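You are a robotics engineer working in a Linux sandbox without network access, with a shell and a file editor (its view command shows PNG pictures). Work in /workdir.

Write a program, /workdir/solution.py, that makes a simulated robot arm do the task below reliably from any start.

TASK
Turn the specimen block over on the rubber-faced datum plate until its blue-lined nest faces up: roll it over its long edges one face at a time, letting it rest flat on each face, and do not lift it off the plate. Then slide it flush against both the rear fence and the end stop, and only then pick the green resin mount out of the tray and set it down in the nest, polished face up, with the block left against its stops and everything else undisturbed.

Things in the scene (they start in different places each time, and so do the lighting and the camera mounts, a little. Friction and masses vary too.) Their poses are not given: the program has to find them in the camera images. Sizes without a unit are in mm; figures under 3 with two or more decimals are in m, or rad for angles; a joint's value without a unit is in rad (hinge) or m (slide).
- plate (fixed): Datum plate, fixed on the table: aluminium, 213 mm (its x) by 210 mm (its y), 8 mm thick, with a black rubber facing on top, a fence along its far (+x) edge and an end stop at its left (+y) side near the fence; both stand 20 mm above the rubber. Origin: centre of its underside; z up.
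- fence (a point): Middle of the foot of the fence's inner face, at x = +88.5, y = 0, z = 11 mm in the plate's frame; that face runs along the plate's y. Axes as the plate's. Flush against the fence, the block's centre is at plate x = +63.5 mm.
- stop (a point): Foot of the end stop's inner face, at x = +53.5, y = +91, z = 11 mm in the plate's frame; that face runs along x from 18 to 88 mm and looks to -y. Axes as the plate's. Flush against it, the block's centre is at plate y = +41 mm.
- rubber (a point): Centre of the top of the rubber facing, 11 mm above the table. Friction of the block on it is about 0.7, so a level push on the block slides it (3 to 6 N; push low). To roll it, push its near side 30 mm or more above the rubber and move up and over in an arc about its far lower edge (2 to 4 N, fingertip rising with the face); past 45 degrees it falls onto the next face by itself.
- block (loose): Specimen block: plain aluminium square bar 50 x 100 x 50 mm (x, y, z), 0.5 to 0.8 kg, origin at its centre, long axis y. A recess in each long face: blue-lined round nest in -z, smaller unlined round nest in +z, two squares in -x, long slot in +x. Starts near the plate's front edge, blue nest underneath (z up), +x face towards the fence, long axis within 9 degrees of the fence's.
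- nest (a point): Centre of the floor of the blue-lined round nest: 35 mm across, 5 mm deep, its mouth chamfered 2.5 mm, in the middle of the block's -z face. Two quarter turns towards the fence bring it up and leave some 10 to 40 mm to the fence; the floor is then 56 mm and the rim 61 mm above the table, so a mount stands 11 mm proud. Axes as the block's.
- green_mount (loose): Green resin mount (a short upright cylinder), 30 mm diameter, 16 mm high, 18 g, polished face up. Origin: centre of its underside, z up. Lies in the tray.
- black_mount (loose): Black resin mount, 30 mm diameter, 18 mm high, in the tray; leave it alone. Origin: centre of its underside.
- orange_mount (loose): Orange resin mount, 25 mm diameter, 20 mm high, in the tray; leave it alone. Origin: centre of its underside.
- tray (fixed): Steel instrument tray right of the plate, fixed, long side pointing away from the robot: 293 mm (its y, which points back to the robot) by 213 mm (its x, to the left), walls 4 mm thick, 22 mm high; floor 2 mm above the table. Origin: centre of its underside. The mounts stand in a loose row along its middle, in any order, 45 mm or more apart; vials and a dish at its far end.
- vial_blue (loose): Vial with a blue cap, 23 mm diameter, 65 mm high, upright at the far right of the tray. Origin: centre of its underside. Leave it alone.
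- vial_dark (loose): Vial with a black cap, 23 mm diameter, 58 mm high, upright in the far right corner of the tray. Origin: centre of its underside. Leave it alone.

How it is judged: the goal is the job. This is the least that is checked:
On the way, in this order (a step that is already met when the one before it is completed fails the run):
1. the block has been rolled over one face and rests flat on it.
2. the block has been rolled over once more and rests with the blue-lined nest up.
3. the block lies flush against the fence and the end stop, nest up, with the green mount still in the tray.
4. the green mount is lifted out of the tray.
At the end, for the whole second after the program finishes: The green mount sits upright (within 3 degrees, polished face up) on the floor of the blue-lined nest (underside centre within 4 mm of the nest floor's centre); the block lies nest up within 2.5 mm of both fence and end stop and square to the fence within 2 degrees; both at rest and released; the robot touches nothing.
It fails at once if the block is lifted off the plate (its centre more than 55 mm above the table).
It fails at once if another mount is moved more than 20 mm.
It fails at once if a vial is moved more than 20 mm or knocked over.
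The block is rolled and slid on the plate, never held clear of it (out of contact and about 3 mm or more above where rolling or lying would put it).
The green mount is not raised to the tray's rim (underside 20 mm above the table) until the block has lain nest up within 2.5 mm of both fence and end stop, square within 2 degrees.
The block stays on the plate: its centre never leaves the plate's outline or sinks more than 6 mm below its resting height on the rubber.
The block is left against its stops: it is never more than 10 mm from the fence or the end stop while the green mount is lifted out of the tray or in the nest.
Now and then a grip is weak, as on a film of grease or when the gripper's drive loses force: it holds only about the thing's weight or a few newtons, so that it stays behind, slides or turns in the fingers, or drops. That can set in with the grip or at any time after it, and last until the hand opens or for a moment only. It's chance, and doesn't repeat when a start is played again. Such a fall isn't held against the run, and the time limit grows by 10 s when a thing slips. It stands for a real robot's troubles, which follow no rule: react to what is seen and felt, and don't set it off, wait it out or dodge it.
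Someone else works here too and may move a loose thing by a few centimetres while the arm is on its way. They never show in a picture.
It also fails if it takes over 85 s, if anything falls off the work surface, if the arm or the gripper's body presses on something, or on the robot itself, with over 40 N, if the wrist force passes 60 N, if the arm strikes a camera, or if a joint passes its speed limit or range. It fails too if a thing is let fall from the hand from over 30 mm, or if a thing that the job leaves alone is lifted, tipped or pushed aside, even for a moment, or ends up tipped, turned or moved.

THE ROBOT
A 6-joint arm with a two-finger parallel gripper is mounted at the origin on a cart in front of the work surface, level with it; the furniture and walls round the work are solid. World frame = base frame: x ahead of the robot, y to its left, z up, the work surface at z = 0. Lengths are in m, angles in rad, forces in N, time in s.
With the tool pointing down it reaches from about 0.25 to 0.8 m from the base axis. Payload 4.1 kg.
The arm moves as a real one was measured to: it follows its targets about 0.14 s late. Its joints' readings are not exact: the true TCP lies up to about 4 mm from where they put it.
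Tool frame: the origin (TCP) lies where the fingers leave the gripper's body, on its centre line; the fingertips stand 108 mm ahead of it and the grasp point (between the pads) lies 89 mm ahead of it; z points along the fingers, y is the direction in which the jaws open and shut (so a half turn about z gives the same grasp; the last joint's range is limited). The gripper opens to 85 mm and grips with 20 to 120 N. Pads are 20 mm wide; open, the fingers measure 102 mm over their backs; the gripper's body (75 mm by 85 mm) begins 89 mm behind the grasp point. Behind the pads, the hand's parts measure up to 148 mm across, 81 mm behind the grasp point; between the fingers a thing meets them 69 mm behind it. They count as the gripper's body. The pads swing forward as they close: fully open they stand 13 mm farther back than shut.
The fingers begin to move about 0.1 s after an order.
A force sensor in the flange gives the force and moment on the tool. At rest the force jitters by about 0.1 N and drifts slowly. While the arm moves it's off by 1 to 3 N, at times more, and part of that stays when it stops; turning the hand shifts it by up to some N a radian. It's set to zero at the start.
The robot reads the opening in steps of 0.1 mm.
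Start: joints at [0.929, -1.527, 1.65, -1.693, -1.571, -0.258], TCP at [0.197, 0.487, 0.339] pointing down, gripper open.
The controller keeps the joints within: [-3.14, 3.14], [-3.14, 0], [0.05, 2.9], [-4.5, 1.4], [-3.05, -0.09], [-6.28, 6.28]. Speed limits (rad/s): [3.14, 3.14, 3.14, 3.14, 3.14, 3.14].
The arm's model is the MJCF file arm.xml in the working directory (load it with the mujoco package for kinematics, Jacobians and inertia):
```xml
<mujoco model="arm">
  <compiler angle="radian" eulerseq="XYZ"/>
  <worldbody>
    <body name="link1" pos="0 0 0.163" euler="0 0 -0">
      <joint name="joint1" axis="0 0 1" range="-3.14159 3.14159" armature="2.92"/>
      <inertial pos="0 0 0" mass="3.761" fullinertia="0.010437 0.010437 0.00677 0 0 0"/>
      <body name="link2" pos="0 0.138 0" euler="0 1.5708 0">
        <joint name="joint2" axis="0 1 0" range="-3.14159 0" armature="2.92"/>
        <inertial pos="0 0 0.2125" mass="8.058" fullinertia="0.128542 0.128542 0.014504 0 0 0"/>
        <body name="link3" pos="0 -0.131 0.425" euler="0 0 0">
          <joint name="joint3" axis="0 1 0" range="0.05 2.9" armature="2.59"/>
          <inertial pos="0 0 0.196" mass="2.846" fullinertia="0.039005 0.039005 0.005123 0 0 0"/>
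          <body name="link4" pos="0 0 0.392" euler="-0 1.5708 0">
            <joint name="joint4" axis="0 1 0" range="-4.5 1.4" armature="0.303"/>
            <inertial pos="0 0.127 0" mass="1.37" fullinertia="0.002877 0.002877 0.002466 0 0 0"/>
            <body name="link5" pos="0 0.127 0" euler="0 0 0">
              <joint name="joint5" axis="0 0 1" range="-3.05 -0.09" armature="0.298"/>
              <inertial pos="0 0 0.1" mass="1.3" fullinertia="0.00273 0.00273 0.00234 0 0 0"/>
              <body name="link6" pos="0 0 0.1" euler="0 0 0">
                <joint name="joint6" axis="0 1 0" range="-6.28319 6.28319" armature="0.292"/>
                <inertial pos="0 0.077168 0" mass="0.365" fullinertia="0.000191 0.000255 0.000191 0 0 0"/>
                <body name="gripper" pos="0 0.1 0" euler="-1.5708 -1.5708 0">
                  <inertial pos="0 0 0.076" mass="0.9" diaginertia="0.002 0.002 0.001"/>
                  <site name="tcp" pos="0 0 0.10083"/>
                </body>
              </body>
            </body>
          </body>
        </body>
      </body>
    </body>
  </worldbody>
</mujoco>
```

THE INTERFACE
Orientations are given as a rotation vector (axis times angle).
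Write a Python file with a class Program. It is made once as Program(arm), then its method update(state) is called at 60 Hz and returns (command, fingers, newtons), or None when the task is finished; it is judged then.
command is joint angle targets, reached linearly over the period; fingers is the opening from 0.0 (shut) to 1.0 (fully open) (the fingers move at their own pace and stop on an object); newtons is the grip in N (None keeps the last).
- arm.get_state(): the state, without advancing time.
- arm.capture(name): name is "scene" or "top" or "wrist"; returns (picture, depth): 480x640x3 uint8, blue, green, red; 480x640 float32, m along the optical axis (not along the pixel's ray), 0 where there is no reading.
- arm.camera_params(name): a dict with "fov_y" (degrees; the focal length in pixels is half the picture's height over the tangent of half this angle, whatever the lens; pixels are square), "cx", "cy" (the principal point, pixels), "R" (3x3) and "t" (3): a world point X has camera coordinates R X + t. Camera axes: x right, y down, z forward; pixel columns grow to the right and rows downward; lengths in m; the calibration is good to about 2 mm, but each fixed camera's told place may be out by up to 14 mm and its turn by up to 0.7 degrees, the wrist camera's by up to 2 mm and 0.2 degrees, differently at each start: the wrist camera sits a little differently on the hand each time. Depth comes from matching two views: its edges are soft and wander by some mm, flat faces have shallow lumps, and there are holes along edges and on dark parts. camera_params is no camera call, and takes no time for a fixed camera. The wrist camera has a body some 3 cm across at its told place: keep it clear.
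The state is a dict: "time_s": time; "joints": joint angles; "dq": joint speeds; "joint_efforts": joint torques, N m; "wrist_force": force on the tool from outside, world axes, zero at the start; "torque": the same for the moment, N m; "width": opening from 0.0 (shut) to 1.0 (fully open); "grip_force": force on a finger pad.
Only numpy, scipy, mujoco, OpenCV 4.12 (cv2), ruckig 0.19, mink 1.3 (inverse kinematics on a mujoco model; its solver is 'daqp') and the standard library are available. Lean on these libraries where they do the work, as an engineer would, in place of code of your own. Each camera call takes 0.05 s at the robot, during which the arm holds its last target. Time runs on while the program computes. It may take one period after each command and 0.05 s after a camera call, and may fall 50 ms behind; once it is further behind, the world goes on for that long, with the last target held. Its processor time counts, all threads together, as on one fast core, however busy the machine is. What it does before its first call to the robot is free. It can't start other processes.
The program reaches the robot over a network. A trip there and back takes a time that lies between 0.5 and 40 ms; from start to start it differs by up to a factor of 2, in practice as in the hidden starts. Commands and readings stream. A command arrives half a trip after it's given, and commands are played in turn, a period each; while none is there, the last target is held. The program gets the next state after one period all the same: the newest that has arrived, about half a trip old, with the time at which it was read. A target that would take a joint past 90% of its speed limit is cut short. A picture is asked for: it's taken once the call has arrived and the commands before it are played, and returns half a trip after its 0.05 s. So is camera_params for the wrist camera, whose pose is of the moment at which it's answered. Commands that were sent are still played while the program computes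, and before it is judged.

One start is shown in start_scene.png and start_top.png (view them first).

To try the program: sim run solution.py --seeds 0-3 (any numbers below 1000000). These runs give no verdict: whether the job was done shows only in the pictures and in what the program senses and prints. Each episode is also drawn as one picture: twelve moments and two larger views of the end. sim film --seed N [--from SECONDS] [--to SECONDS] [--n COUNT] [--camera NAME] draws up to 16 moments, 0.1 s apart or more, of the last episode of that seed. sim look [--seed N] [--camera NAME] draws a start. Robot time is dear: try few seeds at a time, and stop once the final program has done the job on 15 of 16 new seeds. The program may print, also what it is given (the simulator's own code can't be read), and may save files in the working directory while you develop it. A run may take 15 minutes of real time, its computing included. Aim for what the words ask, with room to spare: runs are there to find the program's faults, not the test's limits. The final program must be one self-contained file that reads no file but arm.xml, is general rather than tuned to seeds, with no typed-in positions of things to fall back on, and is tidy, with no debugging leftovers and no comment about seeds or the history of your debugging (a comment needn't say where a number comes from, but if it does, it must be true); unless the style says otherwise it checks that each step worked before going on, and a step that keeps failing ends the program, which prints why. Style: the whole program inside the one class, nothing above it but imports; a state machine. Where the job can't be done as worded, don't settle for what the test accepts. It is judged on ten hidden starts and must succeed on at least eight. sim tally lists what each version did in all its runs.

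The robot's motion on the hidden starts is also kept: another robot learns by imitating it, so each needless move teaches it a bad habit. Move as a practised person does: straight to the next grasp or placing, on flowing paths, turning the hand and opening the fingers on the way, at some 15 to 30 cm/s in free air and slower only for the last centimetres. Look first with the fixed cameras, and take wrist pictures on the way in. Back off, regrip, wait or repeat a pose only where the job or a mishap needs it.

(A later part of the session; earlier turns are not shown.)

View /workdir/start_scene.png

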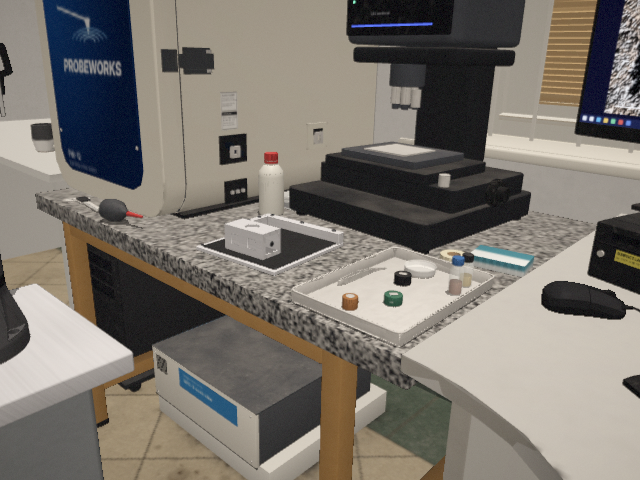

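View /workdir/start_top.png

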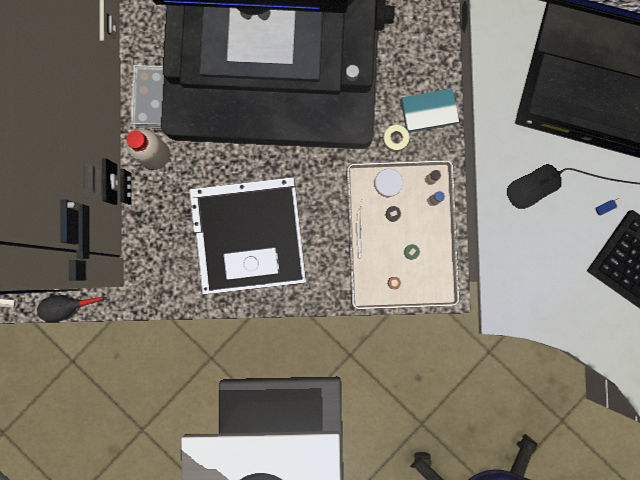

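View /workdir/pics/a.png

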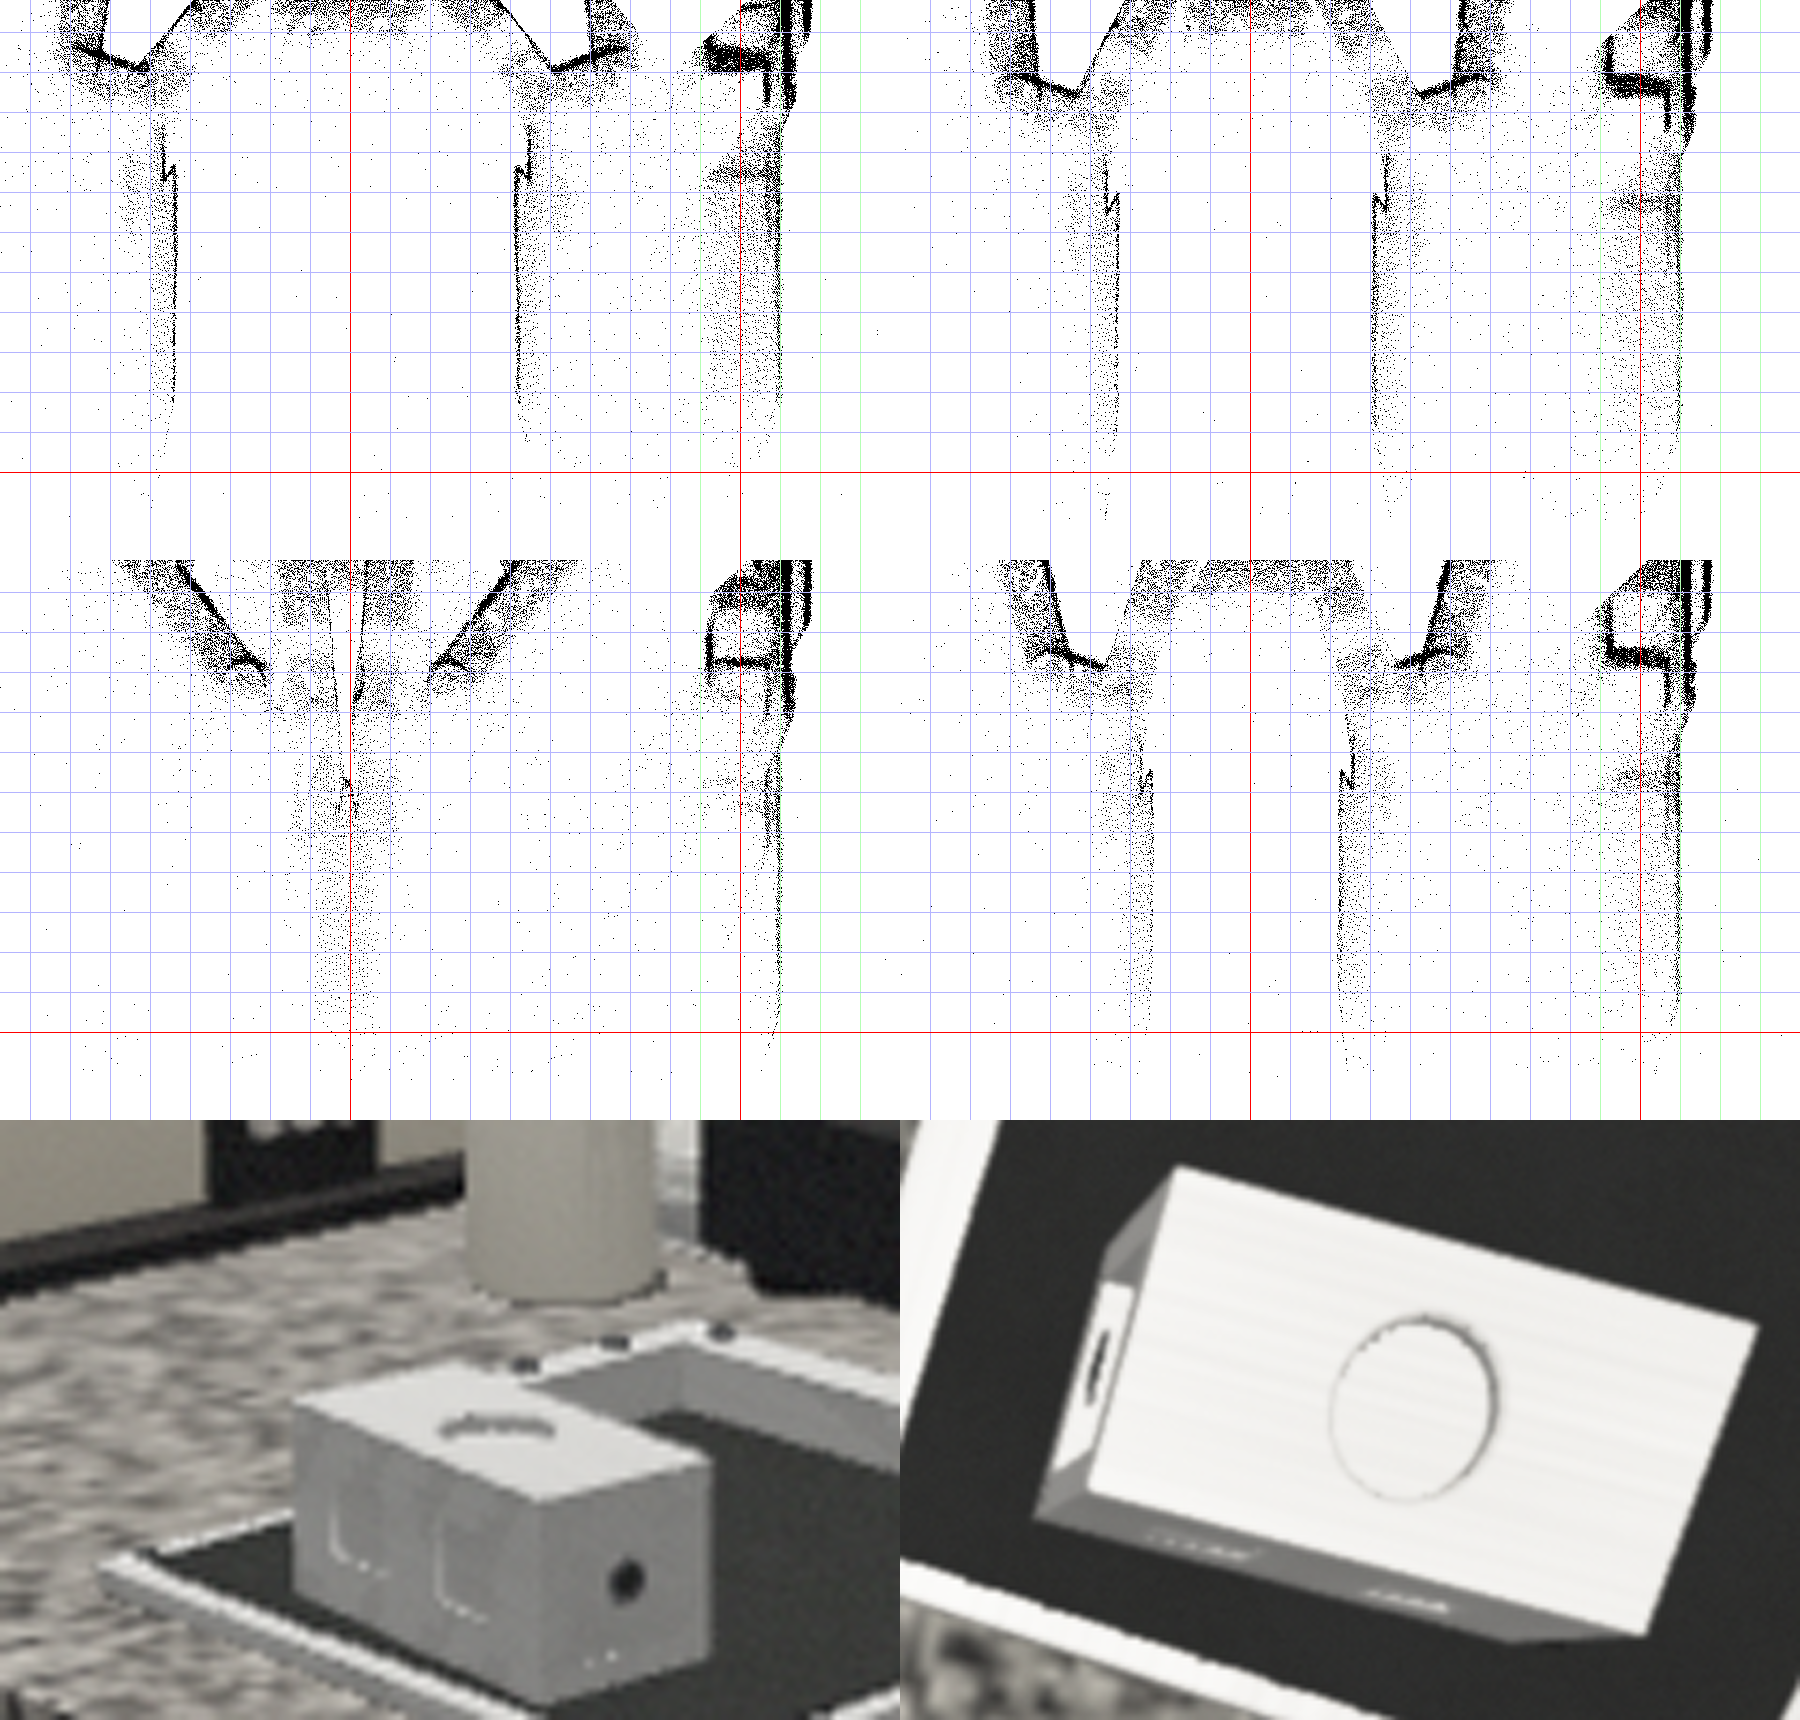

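```bash
cd /workdir; cat > solution.py <<'E'
from collections import Counter, deque
from types import SimpleNamespace

import cv2
import mink
import mujoco
import numpy as np
import ruckig
from scipy.interpolate import CubicHermiteSpline


class Program:
    """Rolls the block nest up, slides it into the corner and seats the green mount.

    A state machine: each state is a generator that yields once per control period and
    returns the name of the next state.

    A pose is (x, y, z, yaw) in metres and radians. The hand always points down; its pose is
    that of the shut fingertips. The plate's pose lies on top of the rubber, the block's and
    the mount's in the middle of their undersides.
    """

    PERIOD = 1 / 60
    CAMERA_CALL = 0.05

    # Hand.
    FINGER_LENGTH = 0.108
    FINGER_HALF_WIDTH = 0.010
    FINGER_THICKNESS = 0.0085
    FULL_OPENING = 0.085
    PUSH_OPENING = 0.072        # puts both fingers outside the recesses of a long face
    MOUNT_OPENING = 0.046
    GRIP_FORCE = 40.0

    # Plate and block.
    RUBBER_LEVEL = 0.011
    FENCE_X, STOP_Y = 0.0885, 0.091
    RUBBER_NEAR_X, RUBBER_RIGHT_Y = -0.1015, -0.100
    FENCE_HEIGHT = 0.020
    SIDE, LENGTH = 0.050, 0.100
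    NEST_DEPTH = 0.005
    SEAT = np.array([FENCE_X - SIDE / 2, STOP_Y - LENGTH / 2])

    # Borders between rubber and metal: start, end, direction into the metal, its height.
    PLATE_EDGES = (
        ((RUBBER_NEAR_X, -0.094), (RUBBER_NEAR_X, 0.085), (-1, 0), 0.0),
        ((-0.095, RUBBER_RIGHT_Y), (0.075, RUBBER_RIGHT_Y), (0, -1), 0.0),
        ((-0.095, STOP_Y), (0.005, STOP_Y), (0, 1), 0.0),
        ((0.028, STOP_Y), (0.078, STOP_Y), (0, 1), FENCE_HEIGHT),
        ((FENCE_X, -0.090), (FENCE_X, 0.082), (1, 0), FENCE_HEIGHT),
    )
    BLOCK_EDGES = (
        ((-SIDE / 2, -0.045), (-SIDE / 2, 0.045), (1, 0), SIDE),
        ((SIDE / 2, -0.045), (SIDE / 2, 0.045), (-1, 0), SIDE),
        ((-0.020, -LENGTH / 2), (0.020, -LENGTH / 2), (0, 1), SIDE),
        ((-0.020, LENGTH / 2), (0.020, LENGTH / 2), (0, -1), SIDE),
    )

    # Mount.
    MOUNT_RADIUS, MOUNT_HEIGHT = 0.015, 0.016
    GRIP_HEIGHT = 0.0075        # fingertips above its underside: they stay clear of the rim

    # Pushing. Heights are those of the fingertips above the rubber.
    STANDOFF = 0.006
    HOVER_HEIGHT = 0.060
    ROLL_HEIGHT = 0.039
    ROLL_ANGLE = np.radians(56)
    SLIDE_HEIGHT = 0.017
    OVER_FENCE_HEIGHT = 0.025
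    SEATED_FORCE = 11.0
    SEAT_TOLERANCE = 0.0015

    # Speeds, m/s.
    TRAVEL, NEAR, PUSH, SET_DOWN, CREEP = 0.27, 0.14, 0.07, 0.015, 0.006

    # How often a state may be entered before the program gives up.
    MAX_ENTRIES = {'survey': 4, 'approach': 8, 'inspect': 12, 'make_room': 3, 'roll': 5,
                   'push_to_fence': 4, 'push_to_stop': 4, 'check_seat': 4, 'reach': 6,
                   'grasp': 5, 'carry': 5, 'place': 4, 'check_nest': 4, 'search': 4}

    def __init__(self, arm):
        self.arm = arm
        self.ik = mink.Configuration(mujoco.MjModel.from_xml_path('arm.xml'))
        self.fk = mink.Configuration(self.ik.model)
        self.ik_task = mink.FrameTask('tcp', 'site', position_cost=1.0, orientation_cost=1.0)
        self.profiler = ruckig.Ruckig(1)
        self.rays = {}

        self.sensed = arm.get_state()
        self.ik.update(self.sensed['joints'])
        self.lenses = {name: arm.camera_params(name) for name in ('top', 'wrist')}
        rotation, origin = self._tool_frame(self.sensed['joints'])
        wrist = self.lenses['wrist']
        self.wrist_rotation = rotation.T @ wrist['R'].T
        self.wrist_origin = rotation.T @ (-wrist['R'].T @ wrist['t'] - origin)

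        self.goal = self._hand()
        self.target = self.goal.copy()
        self.strokes = []
        self.opening = self.FULL_OPENING
        self.forces = deque(maxlen=12)
        self.force_zero = np.zeros(3)

        self.plate = self.block = self.mount = None
        self.top_plate = None       # the plate as the top camera places it
        self.rolls_left = 2
        self.held = None            # the mount's pose relative to the hand

        self.entries = Counter()
        self.trouble = 'no fault seen'
        self._enter('survey')

    # ------------------------------------------------------------------ state machine

    def update(self, state):
        self.sensed = state
        self.forces.append(np.array(state['wrist_force']))
        while self.state not in ('done', 'failed'):
            try:
                next(self.activity)
                return self._command()
            except StopIteration as finished:
                self._enter(finished.value)
        return None

    def _enter(self, state):
        self.entries[state] += 1
        if state == 'done':
            print('Done: the green mount is in the nest and the block is against its stops.')
        elif self.entries[state] > self.MAX_ENTRIES[state]:
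            print(f'Giving up at "{state}": {self.trouble}.')
            state = 'failed'
        else:
            self.activity = getattr(self, '_' + state)()
        self.state = state

    def _mishap(self, trouble, next_state):
        self.trouble = trouble
        print(f'{self.sensed["time_s"]:.1f} s, {self.state}: {trouble}')
        return next_state

    # ------------------------------------------------------------------ states: the block

    def _survey(self):
        """Find the plate and the block with the top camera."""
        view = self._look('top')
        self.top_plate = self._find_plate(view)
        block = None if self.top_plate is None else self._find_block(view, self.top_plate)
        if block is None:
            yield from self._wait(0.3)
            return self._mishap('the top camera does not show the plate and the block', 'survey')
        if self.plate is None:
            self.plate = self._shift(self.top_plate, z=self.RUBBER_LEVEL - self.top_plate[2])
        self.block = self._from_top(block)
        return 'approach'

    def _approach(self):
        """Bring the fingertips to just above the block's near face."""
        self._rise_to(self.plate[2] + self.HOVER_HEIGHT)
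        yield from self._arrive(0.005)
        self.opening = self.PUSH_OPENING
        hover = self._before_block(self.HOVER_HEIGHT)
        if self.goal[1] - hover[1] > 0.25:
            # From far left, come round the front: the cabinet stands beside the plate.
            self._go(self._shift(hover, x=-0.12, y=0.10, z=0.07, yaw=0.2), self.TRAVEL)
            yield from self._arrive(0.055)
        self._go(hover, self.TRAVEL)
        yield from self._arrive(0.035)
        if self._see_block(self._look('wrist'), reach=0.035):
            self._go(self._before_block(self.HOVER_HEIGHT), self.NEAR)
        return 'inspect'

    def _inspect(self):
        """Check that the block rests flat, see which face is up and choose what to do."""
        yield from self._arrive(0.001)
        view = self._look('wrist')
        if not self._see_block(view):
            self._go(self._shift(self.goal, z=0.07), self.NEAR)
            yield from self._arrive()
            view = self._look('wrist')
            if self._see_block(view, reach=0.035):
                return self._mishap('the block was not where expected', 'approach')
            self._go(self._shift(self.plate, x=-0.22, z=0.15), self.TRAVEL)
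            yield from self._arrive()
            return self._mishap('the block is not seen resting flat', 'survey')

        hover = self._before_block(self.HOVER_HEIGHT)
        if np.linalg.norm((hover - self.goal)[:2]) > 0.008:
            self._go(hover, self.NEAR)
            return 'inspect'
        self.rolls_left = self._rolls_to_nest(view)
        if self._room_needed().any():
            return self._mishap('the block lies too near an edge of the plate', 'make_room')
        return 'roll' if self.rolls_left else 'push_to_fence'

    def _make_room(self):
        """Slide the block to where the remaining rolls clear the fence and the stop."""
        back, sideways = self._room_needed()
        if back:
            direction, distance = np.array([-1.0, 0.0]), -back
            extent = self.SIDE / 2 + self.FINGER_HALF_WIDTH
        else:
            direction, distance = np.array([0.0, np.sign(sideways)]), abs(sideways)
            extent = self.LENGTH / 2 + self.FINGER_THICKNESS
        yield from self._arrive()
        self.opening = self.PUSH_OPENING if back else 0.0
        start = self._shift(self.block, *(-direction * (extent + self.STANDOFF)))
        self._go(self._tips_at(start, self.HOVER_HEIGHT), self.NEAR)
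        yield from self._arrive(0.001)
        self._tare()
        self._go(self._tips_at(start, self.OVER_FENCE_HEIGHT), self.PUSH)
        if (yield from self._arrive(0.001, until=self._bumped)):
            return self._mishap('the fingers came down on something', 'approach')

        moved = self._relative(self.plate, self.block)[:2] + direction * distance
        self.block = self._shift(self.plate, *moved)
        end = self._shift(self.block, *(-direction * extent))
        self._go(self._tips_at(end, self.OVER_FENCE_HEIGHT), self.PUSH)
        yield from self._arrive(until=self._bumped)
        yield from self._wait(0.1)
        self._go(self._shift(self.goal, *(-direction * self.STANDOFF)), self.PUSH)
        yield from self._arrive(0.003)
        return 'approach'

    def _roll(self):
        """Tip the block over its far lower edge with both fingertips."""
        self._tare()
        self._go(self._before_block(self.ROLL_HEIGHT), self.NEAR)
        if (yield from self._arrive(0.002, until=self._bumped)):
            return self._mishap('the fingers came down on something', 'approach')

        pivot = self._tips_at(self._shift(self.block, x=self.SIDE / 2 - self.FINGER_HALF_WIDTH), 0)
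        radius = np.hypot(self.SIDE, self.ROLL_HEIGHT)
        first = np.arctan2(self.ROLL_HEIGHT, self.SIDE)

        def arc(share):
            angle = first + share * self.ROLL_ANGLE
            return self._shift(pivot, x=-radius * np.cos(angle), z=radius * np.sin(angle))

        self._go(arc(0), self.PUSH)
        yield from self._arrive(0.002)
        self._stroke(arc, radius * self.ROLL_ANGLE, self.PUSH)
        if (yield from self._arrive(until=self._bumped)):
            self._go(self._shift(self.goal, x=-0.02, z=0.01), self.PUSH)
            return self._mishap('the block resists rolling', 'approach')

        self.block = self._shift(self.block, x=self.SIDE)
        self._go(self._before_block(self.HOVER_HEIGHT), self.PUSH)
        yield from self._arrive()
        yield from self._wait(0.1)
        self.trouble = 'the block does not roll nest up'
        return 'inspect'

    def _push_to_fence(self):
        """Slide the block up to the fence with two spread fingers, which also squares it."""
        self._tare()
        self._go(self._before_block(self.SLIDE_HEIGHT), self.NEAR)
        if (yield from self._arrive(0.003, until=self._bumped)):
            return self._mishap('the fingers came down on something', 'approach')

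        along = min(self._relative(self.plate, self.block)[1], self.SEAT[1])
        self.block = self._shift(self.plate, self.SEAT[0], along)
        flush = self._shift(self.block, x=-self.SIDE / 2 - self.FINGER_HALF_WIDTH)
        if not (yield from self._press(self._tips_at(flush, self.SLIDE_HEIGHT), (1, 0))):
            self._go(self._shift(self.goal, x=-self.STANDOFF), self.PUSH)
            return self._mishap('the fence was not felt where it should be', 'approach')
        return 'push_to_stop'

    def _push_to_stop(self):
        """Go round the block's right end and slide it along the fence to the stop."""
        end_y = -self.LENGTH / 2 - self.FINGER_THICKNESS
        here = self._relative(self.block, self.goal)
        if here[0] < -self.SIDE / 2:
            self._go(self._shift(self.goal, x=-self.STANDOFF), self.NEAR)
            yield from self._arrive(0.003)
            self.opening = 0.0
            corner = self._shift(self.block, x=here[0] - self.STANDOFF, y=end_y - 0.009,
                                 z=self.OVER_FENCE_HEIGHT)
            self._go(corner, self.NEAR)
            yield from self._arrive(0.003)
            self._go(self._shift(self.block, x=-0.004, y=end_y - 0.009,
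                                 z=self.OVER_FENCE_HEIGHT), self.NEAR)
            yield from self._arrive(0.003)

        # Bearing slightly towards the fence keeps the block against it.
        self.block = self._shift(self.plate, *self.SEAT)
        flush = self._shift(self.block, x=-0.002, y=end_y, z=self.OVER_FENCE_HEIGHT)
        yield from self._press(flush, (0, 1))
        return 'check_seat'

    def _check_seat(self):
        """Let go of the block and see that it lies nest up in the corner."""
        self._go(self._shift(self.goal, y=-self.STANDOFF), self.NEAR)
        yield from self._arrive(0.001)
        view = self._look('wrist')
        if not self._see_block(view) or self._rolls_to_nest(view):
            return self._mishap('the block is not seen nest up after sliding', 'approach')
        off_fence, off_stop = self._gaps(self.plate, self.block)
        if off_fence > self.SEAT_TOLERANCE:
            return self._mishap(f'the block is {off_fence * 1e3:.1f} mm off the fence', 'approach')
        if off_stop > self.SEAT_TOLERANCE:
            return self._mishap(f'the block is {off_stop * 1e3:.1f} mm off the stop',
                                'push_to_stop')
        return 'reach'

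    # ------------------------------------------------------------------ states: the mount

    def _reach(self):
        """Bring the open fingers to just above the green mount."""
        if self.mount is None:
            seen = self._find_mount(self._look('top'))
            if seen is None:
                return self._mishap('the top camera does not show the green mount', 'search')
            self.mount = self._from_top(seen.pose)
        self._rise_to(self.plate[2] + self.HOVER_HEIGHT + 0.015)
        yield from self._arrive(0.035)
        above = np.array([*self.mount[:2], max(self.goal[2], self.mount[2] + 0.08), self.goal[3]])
        self._go(above, self.TRAVEL)
        yield from self._wait(0.3)
        self.opening = self.MOUNT_OPENING
        yield from self._arrive(0.030)

        for _ in range(4):
            view = self._look('wrist')
            seen = self._find_mount(view)
            if seen is None:
                return self._mishap('the green mount is not where expected', 'search')
            self.mount = np.array([*seen.pose[:3], self._grasp_yaw(view, seen.pose)])
            hover = self._shift(self.mount, z=self.MOUNT_HEIGHT + 0.020)
            if np.linalg.norm((hover - self.goal)[:3]) < 0.005:
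                return 'grasp'
            self._go(hover, self.NEAR)
            yield from self._arrive(0.004)
        return self._mishap('the green mount does not keep still', 'reach')

    def _grasp(self):
        """Take the mount by its upper half."""
        self._tare()
        self._go(self._shift(self.mount, z=self.GRIP_HEIGHT), self.PUSH)
        if (yield from self._arrive(until=self._bumped)):
            return self._mishap('the fingers came down on something', 'reach')
        self.opening = 0.0
        yield
        block_left = self._block_has_left_corner()
        yield from self._wait(0.8, until=lambda: self.sensed['grip_force'] > self.GRIP_FORCE / 2)
        yield from self._wait(0.05)
        if self._holding() and not block_left:
            return 'carry'
        yield from self._release()
        if block_left:
            return self._mishap('the block has left the corner', 'approach')
        return self._mishap('the fingers have no firm hold of the mount', 'reach')

    def _carry(self):
        """Lift the mount, carry it to the nest and see how it sits in the fingers."""
        def lost():
            return not self._holding()

        self.held = self._relative(self.goal, self.mount)
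        self._rise_to(self.block[2] + self.SIDE + self.GRIP_HEIGHT + 0.015)
        if not (yield from self._arrive(0.040, until=lost)):
            self._go(self._mount_over_nest(0.020), self.TRAVEL)
            yield from self._arrive(0.002, until=lost)
        if lost():
            return self._mishap('the mount slipped from the fingers', 'search')
        view = self._look('wrist')
        seen = self._find_mount(view)
        if seen is None:
            return self._mishap('the mount is not seen in the fingers', 'search')
        self.held = self._relative(view.hand, np.array([*seen.pose[:3], view.hand[3]]))
        return 'place'

    def _place(self):
        """Lower the mount until the nest's floor is felt, and let go."""
        self._tare()
        self._go(self._mount_over_nest(self.NEST_DEPTH + 0.001), self.PUSH)
        yield from self._arrive(0.002)
        self._go(self._mount_over_nest(-0.002), self.SET_DOWN)
        yield from self._arrive(until=lambda: self._force()[2] > 3.0 or not self._holding())
        yield from self._release()
        return 'check_nest'

    def _check_nest(self):
        """Withdraw and see that the mount stands on the floor of the nest."""
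        self._go(self._shift(self.goal, z=0.045), self.NEAR)
        yield from self._arrive()
        yield from self._wait(0.15)
        view = self._look('wrist')
        seen = self._find_mount(view)
        if seen is None:
            return self._mishap('the mount is not seen at the nest', 'search')
        x, y, z, _ = self._relative(self.block, seen.pose)
        if np.hypot(x, y) > 0.004 or z > self.SIDE - self.NEST_DEPTH + 0.002:
            self.mount = seen.pose
            return self._mishap('the mount is not on the floor of the nest', 'reach')
        return 'done'

    def _search(self):
        """Look for the mount from higher up."""
        yield from self._release()
        self._rise_to(self.plate[2] + 0.13)
        yield from self._arrive()
        yield from self._wait(0.2)
        seen = self._find_mount(self._look('wrist'))
        if seen is None:
            self._go(self._shift(self.plate, x=-0.22, z=0.15), self.TRAVEL)
            yield from self._arrive()
        self.mount = None if seen is None else seen.pose
        return 'reach'

    # ------------------------------------------------------------------ planning

    def _tips_at(self, pose, height):
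        """Hand pose that puts the tips, at the present opening, `height` above `pose`."""
        drawn_back = 0.013 * (self.opening / self.FULL_OPENING) ** 2.7
        return self._shift(pose, z=height - drawn_back)

    def _before_block(self, height):
        x = -self.SIDE / 2 - self.FINGER_HALF_WIDTH - self.STANDOFF
        return self._tips_at(self._shift(self.block, x=x), height)

    def _mount_over_nest(self, height):
        """Hand pose that holds the mount's underside `height` above the nest's floor."""
        mount = self._shift(self.block, z=self.SIDE - self.NEST_DEPTH + height)
        return self._shift(mount, *-self.held[:3])

    def _corners(self, plate, block):
        """The block's footprint in the plate's frame."""
        block = self._relative(plate, block)
        return np.array([self._shift(block, i * self.SIDE / 2, j * self.LENGTH / 2)[:2]
                         for i in (-1, 1) for j in (-1, 1)])

    def _gaps(self, plate, block):
        """How far the block's farthest corners are from flush with the fence and the stop."""
        corners = self._corners(plate, block)
        return self.FENCE_X - corners[2:, 0].min(), self.STOP_Y - corners[1::2, 1].min()

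    def _room_needed(self):
        """Slide along the plate's x and y that the block needs before it is rolled on."""
        if not self.rolls_left:
            return np.zeros(2)
        landing = self._shift(self.block, x=min(self.rolls_left, 2) * self.SIDE)
        corners = self._corners(self.plate, landing)
        to_fence, to_stop = np.array([self.FENCE_X, self.STOP_Y]) - corners.max(axis=0)
        overhang = self.RUBBER_RIGHT_Y - corners[:, 1].min()
        back = to_fence - 0.012 if to_fence < 0.001 else 0.0
        sideways = to_stop - 0.015 if to_stop < 0.002 else overhang if overhang > 0.015 else 0.0
        return np.array([back, sideways])

    def _grasp_yaw(self, view, mount):
        """The least turn of the hand that keeps the open fingers clear of other things."""
        points = view.points[::3, ::3][view.scene[::3, ::3]] - mount[:3]
        spread = np.hypot(points[:, 0], points[:, 1])
        points = points[(spread > self.MOUNT_RADIUS + 0.005) & (spread < 0.08)
                        & (points[:, 2] > self.GRIP_HEIGHT)]
        if len(points) < 10:
            return self.goal[3]
        # The fingers are slim at the tips and thicken towards the knuckles.
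        thickness = np.interp(points[:, 2], (0.04, 0.05, 0.08, 0.10), (0.010, 0.016, 0.018, 0.040))
        yaws = self.goal[3] + np.radians(np.arange(-90, 91, 10))
        yaws = yaws[np.abs(yaws - self.plate[3]) < 1.7, None]
        across = np.abs(np.cos(yaws) * points[:, 0] + np.sin(yaws) * points[:, 1])
        along = np.abs(np.cos(yaws) * points[:, 1] - np.sin(yaws) * points[:, 0])
        distance = np.maximum(across - self.FINGER_HALF_WIDTH,
                              along - self.MOUNT_OPENING / 2 - thickness)
        clearance = np.minimum(np.partition(distance, 4, axis=1)[:, 4], 0.008)
        return yaws[np.argmax(clearance - 0.002 * np.abs(yaws[:, 0] - self.goal[3])), 0]

    # ------------------------------------------------------------------ motion

    def _stroke(self, path, length, speed):
        """Start a rest-to-rest stroke along path(0..1), which begins at the present goal.

        Strokes that are still running add to it, which rounds the corner between them.
        """
        request = ruckig.InputParameter(1)
        request.current_position, request.target_position = [0.0], [length]
        request.max_velocity, request.max_acceleration, request.max_jerk = [speed], [0.8], [8.0]
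        profile = ruckig.Trajectory(1)
        self.profiler.calculate(request, profile)
        self.goal = path(1.0)
        self.strokes.append(SimpleNamespace(path=path, end=self.goal, length=length,
                                            profile=profile, time=0.0))

    def _go(self, pose, speed):
        start, step = self.goal, pose - self.goal
        length = max(np.linalg.norm(step[:3]), 0.12 * abs(step[3]))
        if length > 1e-5:
            self._stroke(lambda share: start + share * step, length, speed)

    def _rise_to(self, z):
        if z > self.goal[2]:
            self._go(self._shift(self.goal, z=z - self.goal[2]), self.TRAVEL)

    def _arrive(self, within=0.0, until=None):
        """Run until the target is `within` the goal. Stops and returns True on `until`."""
        while self.strokes and np.linalg.norm((self.target - self.goal) * (1, 1, 1, 0.12)) > within:
            if until and until():
                self.strokes = []
                self.goal = self._hand()
                return True
            yield
        return False

    def _wait(self, seconds, until=None):
        for _ in range(round(seconds / self.PERIOD)):
            if until and until():
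                return
            yield

    def _press(self, flush, direction):
        """Push to about `flush` along `direction` in the plate's frame, creeping the last
        millimetres until a stop is felt. Returns whether it was felt near there."""
        direction = np.array(direction, float)
        world = self._turn(self.plate[3])[:2, :2] @ direction

        def blocked():
            return -self._force()[:2] @ world > self.SEATED_FORCE

        slow_from = self._shift(flush, *(-0.004 * direction))
        felt = False
        if (slow_from - self.goal)[:2] @ world > 0:
            self._go(slow_from, self.PUSH)
            felt = yield from self._arrive(0.0005, until=blocked)
        if not felt:
            self._go(self._shift(flush, *(0.007 * direction)), self.CREEP)
            felt = yield from self._arrive(until=blocked)
        return felt and (flush - self.goal)[:2] @ world < 0.005

    def _release(self):
        self.opening = self.MOUNT_OPENING
        yield from self._wait(0.8, until=lambda: self._width() > self.MOUNT_OPENING - 0.008)

    def _command(self):
        self.target = self.goal.copy()
        for stroke in self.strokes:
            stroke.time = min(stroke.time + self.PERIOD, stroke.profile.duration)
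            share = stroke.profile.at_time(stroke.time)[0][0] / stroke.length
            self.target += stroke.path(share) - stroke.end
        self.strokes = [stroke for stroke in self.strokes if stroke.time < stroke.profile.duration]

        down = mink.SO3.from_matrix(self._turn(self.target[3]) @ np.diag([1.0, -1.0, -1.0]))
        tcp = self.target[:3] + (0, 0, self.FINGER_LENGTH)
        self.ik_task.set_target(mink.SE3.from_rotation_and_translation(down, tcp))
        for _ in range(2):
            step = mink.solve_ik(self.ik, [self.ik_task], 1.0, 'daqp', damping=1e-8)
            self.ik.integrate_inplace(step, 1.0)
        return self.ik.q.copy(), self.opening / self.FULL_OPENING, self.GRIP_FORCE

    # ------------------------------------------------------------------ touch

    def _tool_frame(self, joints):
        self.fk.update(joints)
        frame = self.fk.get_transform_frame_to_world('tcp', 'site')
        return frame.rotation().as_matrix(), frame.translation()

    def _hand(self, joints=None):
        rotation, origin = self._tool_frame(self.sensed['joints'] if joints is None else joints)
        tip = origin + self.FINGER_LENGTH * rotation[:, 2]
        return np.array([*tip, np.arctan2(rotation[1, 0], rotation[0, 0])])

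    def _width(self):
        return self.sensed['width'] * self.FULL_OPENING

    def _holding(self):
        return abs(self._width() - 2 * self.MOUNT_RADIUS) < 0.004

    def _tare(self):
        self.force_zero = np.mean(self.forces, axis=0)

    def _force(self):
        return np.mean(list(self.forces)[-2:], axis=0) - self.force_zero

    def _bumped(self):
        return np.linalg.norm(self._force()) > 14.0

    # ------------------------------------------------------------------ vision

    def _look(self, camera):
        """Take a picture and place its pixels in the world."""
        before = self.arm.get_state()
        picture, depth = self.arm.capture(camera)
        after = self.arm.get_state()
        lens = self.lenses[camera]
        view = SimpleNamespace(picture=picture, depth=depth, scene=depth > 0, hand=None,
                               gray=cv2.cvtColor(picture, cv2.COLOR_BGR2GRAY).astype(np.float32),
                               hsv=cv2.cvtColor(picture, cv2.COLOR_BGR2HSV),
                               focal=len(depth) / 2 / np.tan(np.radians(lens['fov_y']) / 2),
                               centre=np.array([lens['cx'], lens['cy']]))
        if camera not in self.rays:
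            rows, columns = np.indices(depth.shape)
            slopes = (np.dstack([columns, rows]) - view.centre) / view.focal
            self.rays[camera] = np.dstack([slopes, np.ones(depth.shape)]).astype(np.float32)
        local = self.rays[camera] * depth[..., None]

        if camera == 'wrist':
            # The picture dates from the start of the call, while the arm may still be moving.
            times = before['time_s'], after['time_s']
            motion = CubicHermiteSpline(times, [before['joints'], after['joints']],
                                        [before['dq'], after['dq']])
            joints = motion(max(times[0], times[1] - self.CAMERA_CALL))
            rotation, origin = self._tool_frame(joints)
            view.hand = self._hand(joints)
            view.rotation = rotation @ self.wrist_rotation
            view.origin = origin + rotation @ self.wrist_origin
            x, y, z = cv2.split(self._transform(local, self.wrist_rotation, self.wrist_origin))
            half = before['width'] * self.FULL_OPENING / 2
            fingers = ((np.abs(x) < 0.014) & (np.abs(np.abs(y) - half - 0.006) < 0.007)
                       & (z < self.FINGER_LENGTH + 0.003))
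            view.scene &= ~fingers & (z > 0.068)
        else:
            view.rotation, view.origin = lens['R'].T, -lens['R'].T @ lens['t']
        view.points = self._transform(local, view.rotation, view.origin)
        return view

    def _find_plate(self, view):
        """The plate in the top view: the dark square of rubber at table level."""
        dark = cv2.morphologyEx((view.gray < 65).astype(np.uint8), cv2.MORPH_OPEN, np.ones((7, 7)))
        dark[view.scene & (np.abs(view.points[..., 2] - self.RUBBER_LEVEL) > 0.035)] = 0
        near, right = self.RUBBER_NEAR_X, self.RUBBER_RIGHT_Y
        expected = np.array([self.FENCE_X - near, self.STOP_Y - right])
        for outline in self._outlines(dark)[:5]:
            centre, size = self._rectangle(view, outline, self.RUBBER_LEVEL)
            if np.abs(size - expected).max() < 0.025:
                plate = self._shift(centre, -(near + self.FENCE_X) / 2, -(right + self.STOP_Y) / 2)
                return self._fit_plate(view, plate, 0.015)
        return None

    def _fit_plate(self, view, plate, reach):
        """Refine the plate's height from depth and the rest from the rubber's borders."""
        points = self._to_frame(plate, view.points[::4, ::4][view.scene[::4, ::4]])
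        rubber = points[(np.abs(points) < (0.07, 0.07, 0.025)).all(axis=1)]
        if len(rubber) > 50:
            plate = self._shift(plate, z=np.median(rubber[:, 2]))
        return self._fit_edges(view, plate, self.PLATE_EDGES, reach)[0]

    def _find_block(self, view, plate):
        """The block's pose, or None unless it is seen lying flat on the plate."""
        x, y, z = cv2.split(self._to_frame(plate, view.points))
        top = view.scene & (np.abs(x) < 0.14) & (np.abs(y) < 0.15) & (np.abs(z - self.SIDE) < 0.010)
        top = cv2.morphologyEx(top.astype(np.uint8), cv2.MORPH_CLOSE, np.ones((3, 3)))
        top = cv2.morphologyEx(top, cv2.MORPH_OPEN, np.ones((7, 7)))
        for outline in self._outlines(top)[:1]:
            centre, size = self._rectangle(view, outline, plate[2] + self.SIDE)
            if np.abs(size - (self.SIDE, self.LENGTH)).max() < 0.014:
                block, fitted = self._fit_edges(view, self._shift(centre, z=-self.SIDE),
                                                self.BLOCK_EDGES, 0.008)
                return block if fitted else None
        return None

    def _see_block(self, view, reach=0.006):
        """Update the plate and the block from a wrist view. Returns whether it shows the block."""
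        self.plate = self._fit_plate(view, self.plate, reach)
        block = self._find_block(view, self.plate)
        if block is not None:
            self.block = block
        return block is not None

    def _rolls_to_nest(self, view):
        """Quarter turns still needed, told by the recess in the block's top face."""
        top = self._shift(self.block, z=self.SIDE)
        points = self._to_frame(top, view.points[::2, ::2])
        x, y, z = np.abs(points[..., 0]), np.abs(points[..., 1]), points[..., 2]
        face = view.scene[::2, ::2] & (x < 0.022) & (y < 0.047) & (np.abs(z) < 0.012)
        middle = face & (x < 0.006) & (y < 0.006)
        flanks = face & (x < 0.006) & (np.abs(y - 0.023) < 0.003)
        blue = cv2.inRange(view.hsv[::2, ::2], (95, 90, 30), (130, 255, 255)) > 0
        if blue[face].mean() > 0.02:
            return 0
        level = np.median(z[face & (x > 0.016)])
        middle_sunk, flanks_sunk = (np.median(z[part]) < level - 0.0012 for part in (middle, flanks))
        if middle_sunk:
            return 3 if flanks_sunk else 2
        return 1

    def _block_has_left_corner(self):
        view = self._look('top')
        block = self._find_block(view, self.top_plate)
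        if block is None or max(self._gaps(self.top_plate, block)) < 0.005:
            return False
        self.block = self._from_top(block)
        return True

    def _from_top(self, pose):
        """Correct a pose from the top camera by that camera's error at the plate."""
        return self._shift(self.plate, *self._relative(self.top_plate, pose))

    def _find_mount(self, view):
        """The green mount: its pose and tilt, and whether its specimen shows."""
        green = cv2.inRange(view.hsv, (55, 70, 18), (88, 255, 255))
        green = cv2.morphologyEx(green, cv2.MORPH_OPEN, np.ones((2, 2)))
        for outline in self._outlines(green)[:6]:
            hull = cv2.convexHull(outline)
            inside = cv2.fillConvexPoly(np.zeros_like(green), hull, 1) > 0
            points = view.points[inside & view.scene]
            if len(points) < 40:
                continue
            top = np.percentile(points[:, 2], 65)
            # Seen from any side, a cylinder's silhouette is centred on its middle.
            shape = self._on_level(view, hull, top - self.MOUNT_HEIGHT / 2)
            moments = cv2.moments(shape * 1e3)
            if not (0 < top < 0.2 and 350 < moments['m00'] < 1300):
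                continue
            centre = np.array([moments['m10'], moments['m01']]) / moments['m00'] / 1e3
            return SimpleNamespace(pose=np.array([*centre, top - self.MOUNT_HEIGHT, self.goal[3]]))
        return None

    def _fit_edges(self, view, pose, edges, reach):
        """Move `pose` until its `edges` lie where the picture turns from rubber to metal.

        Also returns whether enough of them were found to fix both x and y.
        """
        pixel = (view.origin[2] - pose[2]) / view.focal
        for span in (max(reach, 4 * pixel), max(0.003, 4 * pixel)):
            camera = self._to_frame(pose, view.origin[None])[0]
            spots, normals = [], []
            for start, end, normal, height in edges:
                line = np.linspace(start, end, 24)
                sees_foot = (camera[:2] - start) @ normal < 0
                spots.append(np.column_stack([line, np.full(len(line), 0 if sees_foot else height)]))
                normals.append(np.tile([*normal, 0.0], (len(line), 1)))
            spots, normals = np.vstack(spots), np.vstack(normals)
            steps = np.arange(-span, span + 2 * pixel, pixel / 2)
            probes = spots[:, None] + steps[:, None] * normals[:, None]
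            found, offsets = self._first_rise(view, probes @ self._turn(pose[3]).T + pose[:3], steps)

            (x, y, _), (nx, ny, _) = spots[found].T, normals[found].T
            jacobian = np.column_stack([nx, ny, (x * ny - y * nx) / 0.05])
            change = np.zeros(3)
            for scale in np.geomspace(span, pixel / 2, 8):
                weights = 1 / (1 + ((offsets - jacobian @ change) / scale) ** 2) ** 2
                weighted = jacobian.T * weights
                change = np.linalg.solve(weighted @ jacobian + 0.1 * np.eye(3), weighted @ offsets)
            pose = self._shift(pose, change[0], change[1], yaw=change[2] / 0.05)
        return pose, min(weights @ nx ** 2, weights @ ny ** 2) > 3

    def _first_rise(self, view, probes, steps):
        """Which rows of world points start on rubber and run onto metal, and at what step."""
        seen = (probes - view.origin) @ view.rotation
        pixels = (seen[..., :2] / seen[..., 2:] * view.focal + view.centre).astype(np.float32)
        gray = cv2.remap(view.gray, pixels, None, cv2.INTER_LINEAR)
        depth = cv2.remap(view.depth, pixels, None, cv2.INTER_NEAREST)
        in_frame = ((pixels > 0) & (pixels < np.array(view.gray.shape[::-1]) - 1)).all(axis=(1, 2))
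        hidden = ((depth > 0) & (depth < seen[..., 2] - 0.06)).any(axis=1)
        rows = np.arange(len(gray))
        dark = gray[:, 0]
        risen = gray > dark[:, None] + 40
        bright = gray[rows, np.minimum(risen.argmax(axis=1) + 4, len(steps) - 1)]
        half = (dark + bright) / 2
        index = (gray > half[:, None]).argmax(axis=1)
        found = in_frame & ~hidden & (dark < 70) & (bright > dark + 40) & (index > 0)
        rows, index = rows[found], index[found]
        below, above = gray[rows, index - 1], gray[rows, index]
        overshoot = (above - half[found]) / (above - below)
        return found, steps[index] - overshoot * (steps[1] - steps[0])

    def _rectangle(self, view, outline, level):
        """Pose and size of the rectangle round an outline, with its x axis pointing ahead."""
        centre, size, degrees = cv2.minAreaRect(self._on_level(view, outline, level))
        quarters = round(degrees / 90)
        pose = np.array([*centre, level, np.radians(degrees - 90 * quarters)])
        return pose, np.roll(size, quarters)

    @staticmethod
    def _outlines(mask):
        outlines, _ = cv2.findContours(mask, cv2.RETR_EXTERNAL, cv2.CHAIN_APPROX_SIMPLE)
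        return sorted(outlines, key=cv2.contourArea, reverse=True)

    @staticmethod
    def _on_level(view, pixels, level):
        """World x and y at which the pixels' rays meet the height `level`."""
        slopes = (pixels.reshape(-1, 2) - view.centre) / view.focal
        rays = np.column_stack([slopes, np.ones(len(slopes))]) @ view.rotation.T
        lengths = (level - view.origin[2]) / rays[:, 2:]
        return (view.origin[:2] + lengths * rays[:, :2]).astype(np.float32)

    # ------------------------------------------------------------------ geometry

    @staticmethod
    def _turn(yaw):
        cos, sin = np.cos(yaw), np.sin(yaw)
        return np.array([[cos, -sin, 0.0], [sin, cos, 0.0], [0.0, 0.0, 1.0]])

    @staticmethod
    def _transform(points, rotation, origin):
        if not points.size:
            return points
        moved = cv2.transform(points.reshape(-1, 1, 3), np.column_stack([rotation, origin]))
        return moved.reshape(points.shape)

    def _to_frame(self, frame, points):
        rotation = self._turn(-frame[3])
        return self._transform(points, rotation, -rotation @ frame[:3])

    def _shift(self, pose, x=0.0, y=0.0, z=0.0, yaw=0.0):
        """`pose` moved along its own axes."""
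        return pose + (*self._turn(pose[3]) @ (x, y, z), yaw)

    def _relative(self, frame, pose):
        step = pose - frame
        return np.array([*self._turn(-frame[3]) @ step[:3], step[3]])
E
cat > dev/off.py <<'E'
import sys,pickle,numpy as np,time,cv2
sys.path.insert(0,'/workdir')
from solution import Program
np.set_printoptions(precision=2,suppress=True,linewidth=160)
class Arm:
    def __init__(s,d): s.d=d; s.q=[]; s.im=None
    def get_state(s): return s.q.pop(0) if s.q else s.d['state']
    def camera_params(s,n): return s.d[n+'_p']
    def capture(s,n): return s.im if s.im is not None else s.d[n]
def mm(p): return None if p is None else np.array(p)*[1e3,1e3,1e3,57.3]
if __name__=='__main__':
  for k in (0,1,3,4,5,2):
    a=Arm(pickle.load(open(f'data/start{k}.pkl','rb')));P=Program(a);t=time.process_time()
    v=P._look('top');pl=P._find_plate(v);b=P._find_block(v,pl);m=P._find_mount(v)
    print(mm(pl),mm(P._relative(pl,b)),mm(m.pose),time.process_time()-t)
  P.plate=pl.copy();P.plate[2]=.011
  for p in pickle.load(open('data/survey.pkl','rb'))['pics']:
    a.q=[p['a'],p['b']];a.im=p['im'];t=time.process_time();v=P._look('wrist');t1=time.process_time()-t
    ok=P._see_block(v,.035 if p['tag']=='mov' else .006);m=P._find_mount(v)
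    print(p['tag'],ok,mm(P.plate),mm(P._relative(P.plate,P.block)),ok and P._rolls_to_nest(v),m and (mm(m.pose),P._grasp_yaw(v,m.pose)),t1,time.process_time()-t)
E
python dev/off.py
```

```text
[552.99  39.92   6.27   6.95] [-68.13  -7.5   -0.    -2.26] [ 510.38 -309.79   -6.25   68.01] 0.2030698990000004
[566.02 -30.25  18.44  -5.01] [-62.91   5.74  -0.    -7.87] [ 520.92 -292.99    4.4    68.02] 0.2067470990000002
[549.54 -50.1   17.95   1.62] [-71.69  -6.69  -0.    -5.89] [ 452.3  -309.73    8.63   68.01] 0.18486763699999997
[571.9    9.75   5.8   -3.01] [-72.67  -9.4   -0.    -7.63] [ 580.42 -286.16   -5.3    68.02] 0.11154416999999928
[566.19 -10.45   1.9   -6.11] [-62.02  -9.77  -0.    -5.47] [ 502.5  -291.87  -11.91   68.01] 0.1919617889999996
[573.6  -35.33  16.51  -6.77] [-58.35  12.42  -0.     3.22] [ 597.8  -302.33    6.47   68.02] 0.15021387100000005
mov True [567.79 -34.74  13.76  -6.62] [-58.47  10.4   -0.     3.7 ] 2 None 0.11746246799999938 0.1823174380000001
mov2 True [567.78 -37.34  13.78  -6.56] [-58.78  12.96  -0.     3.66] 2 None 0.03152427000000024 0.08831992
mov3 True [567.87 -37.59  13.81  -6.57] [-59.11  12.95  -0.     3.65] 2 None 0.03155579999999958 0.08377649999999992
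look True [567.9  -37.61  13.89  -6.52] [-59.11  12.99  -0.     3.58] 2 None 0.028865769999999458 0.0744808999999993
low True [567.88 -37.79  13.84  -6.57] [-59.13  12.96  -0.     3.67] 2 None 0.030090790000000034 0.07446117000000019
movx True [565.62 -37.51  13.77  -6.44] [-56.6   13.02  -0.     3.66] 2 None 0.026500519999999916 0.08103280999999996
corner False [565.75 -37.8   13.82  -6.39] [-56.75  13.34  -0.06   3.62] False None 0.030592160000000312 0.07087000000000021
movy False [565.38 -38.01  13.84  -6.39] [-56.4   13.59  -0.08   3.61] False (array([ 595.47, -303.08,    4.43,   68.02]), np.float64(1.1870076747690719)) 0.034364830000000346 0.07755158000000062
tray False [566.78 -38.63  13.79  -6.46] [-57.88  13.98  -0.02   3.68] False (array([ 594.67, -302.4 ,    5.09,   68.02]), np.float64(1.1870076747690719)) 0.02733642000000014 0.06938199000000012
```

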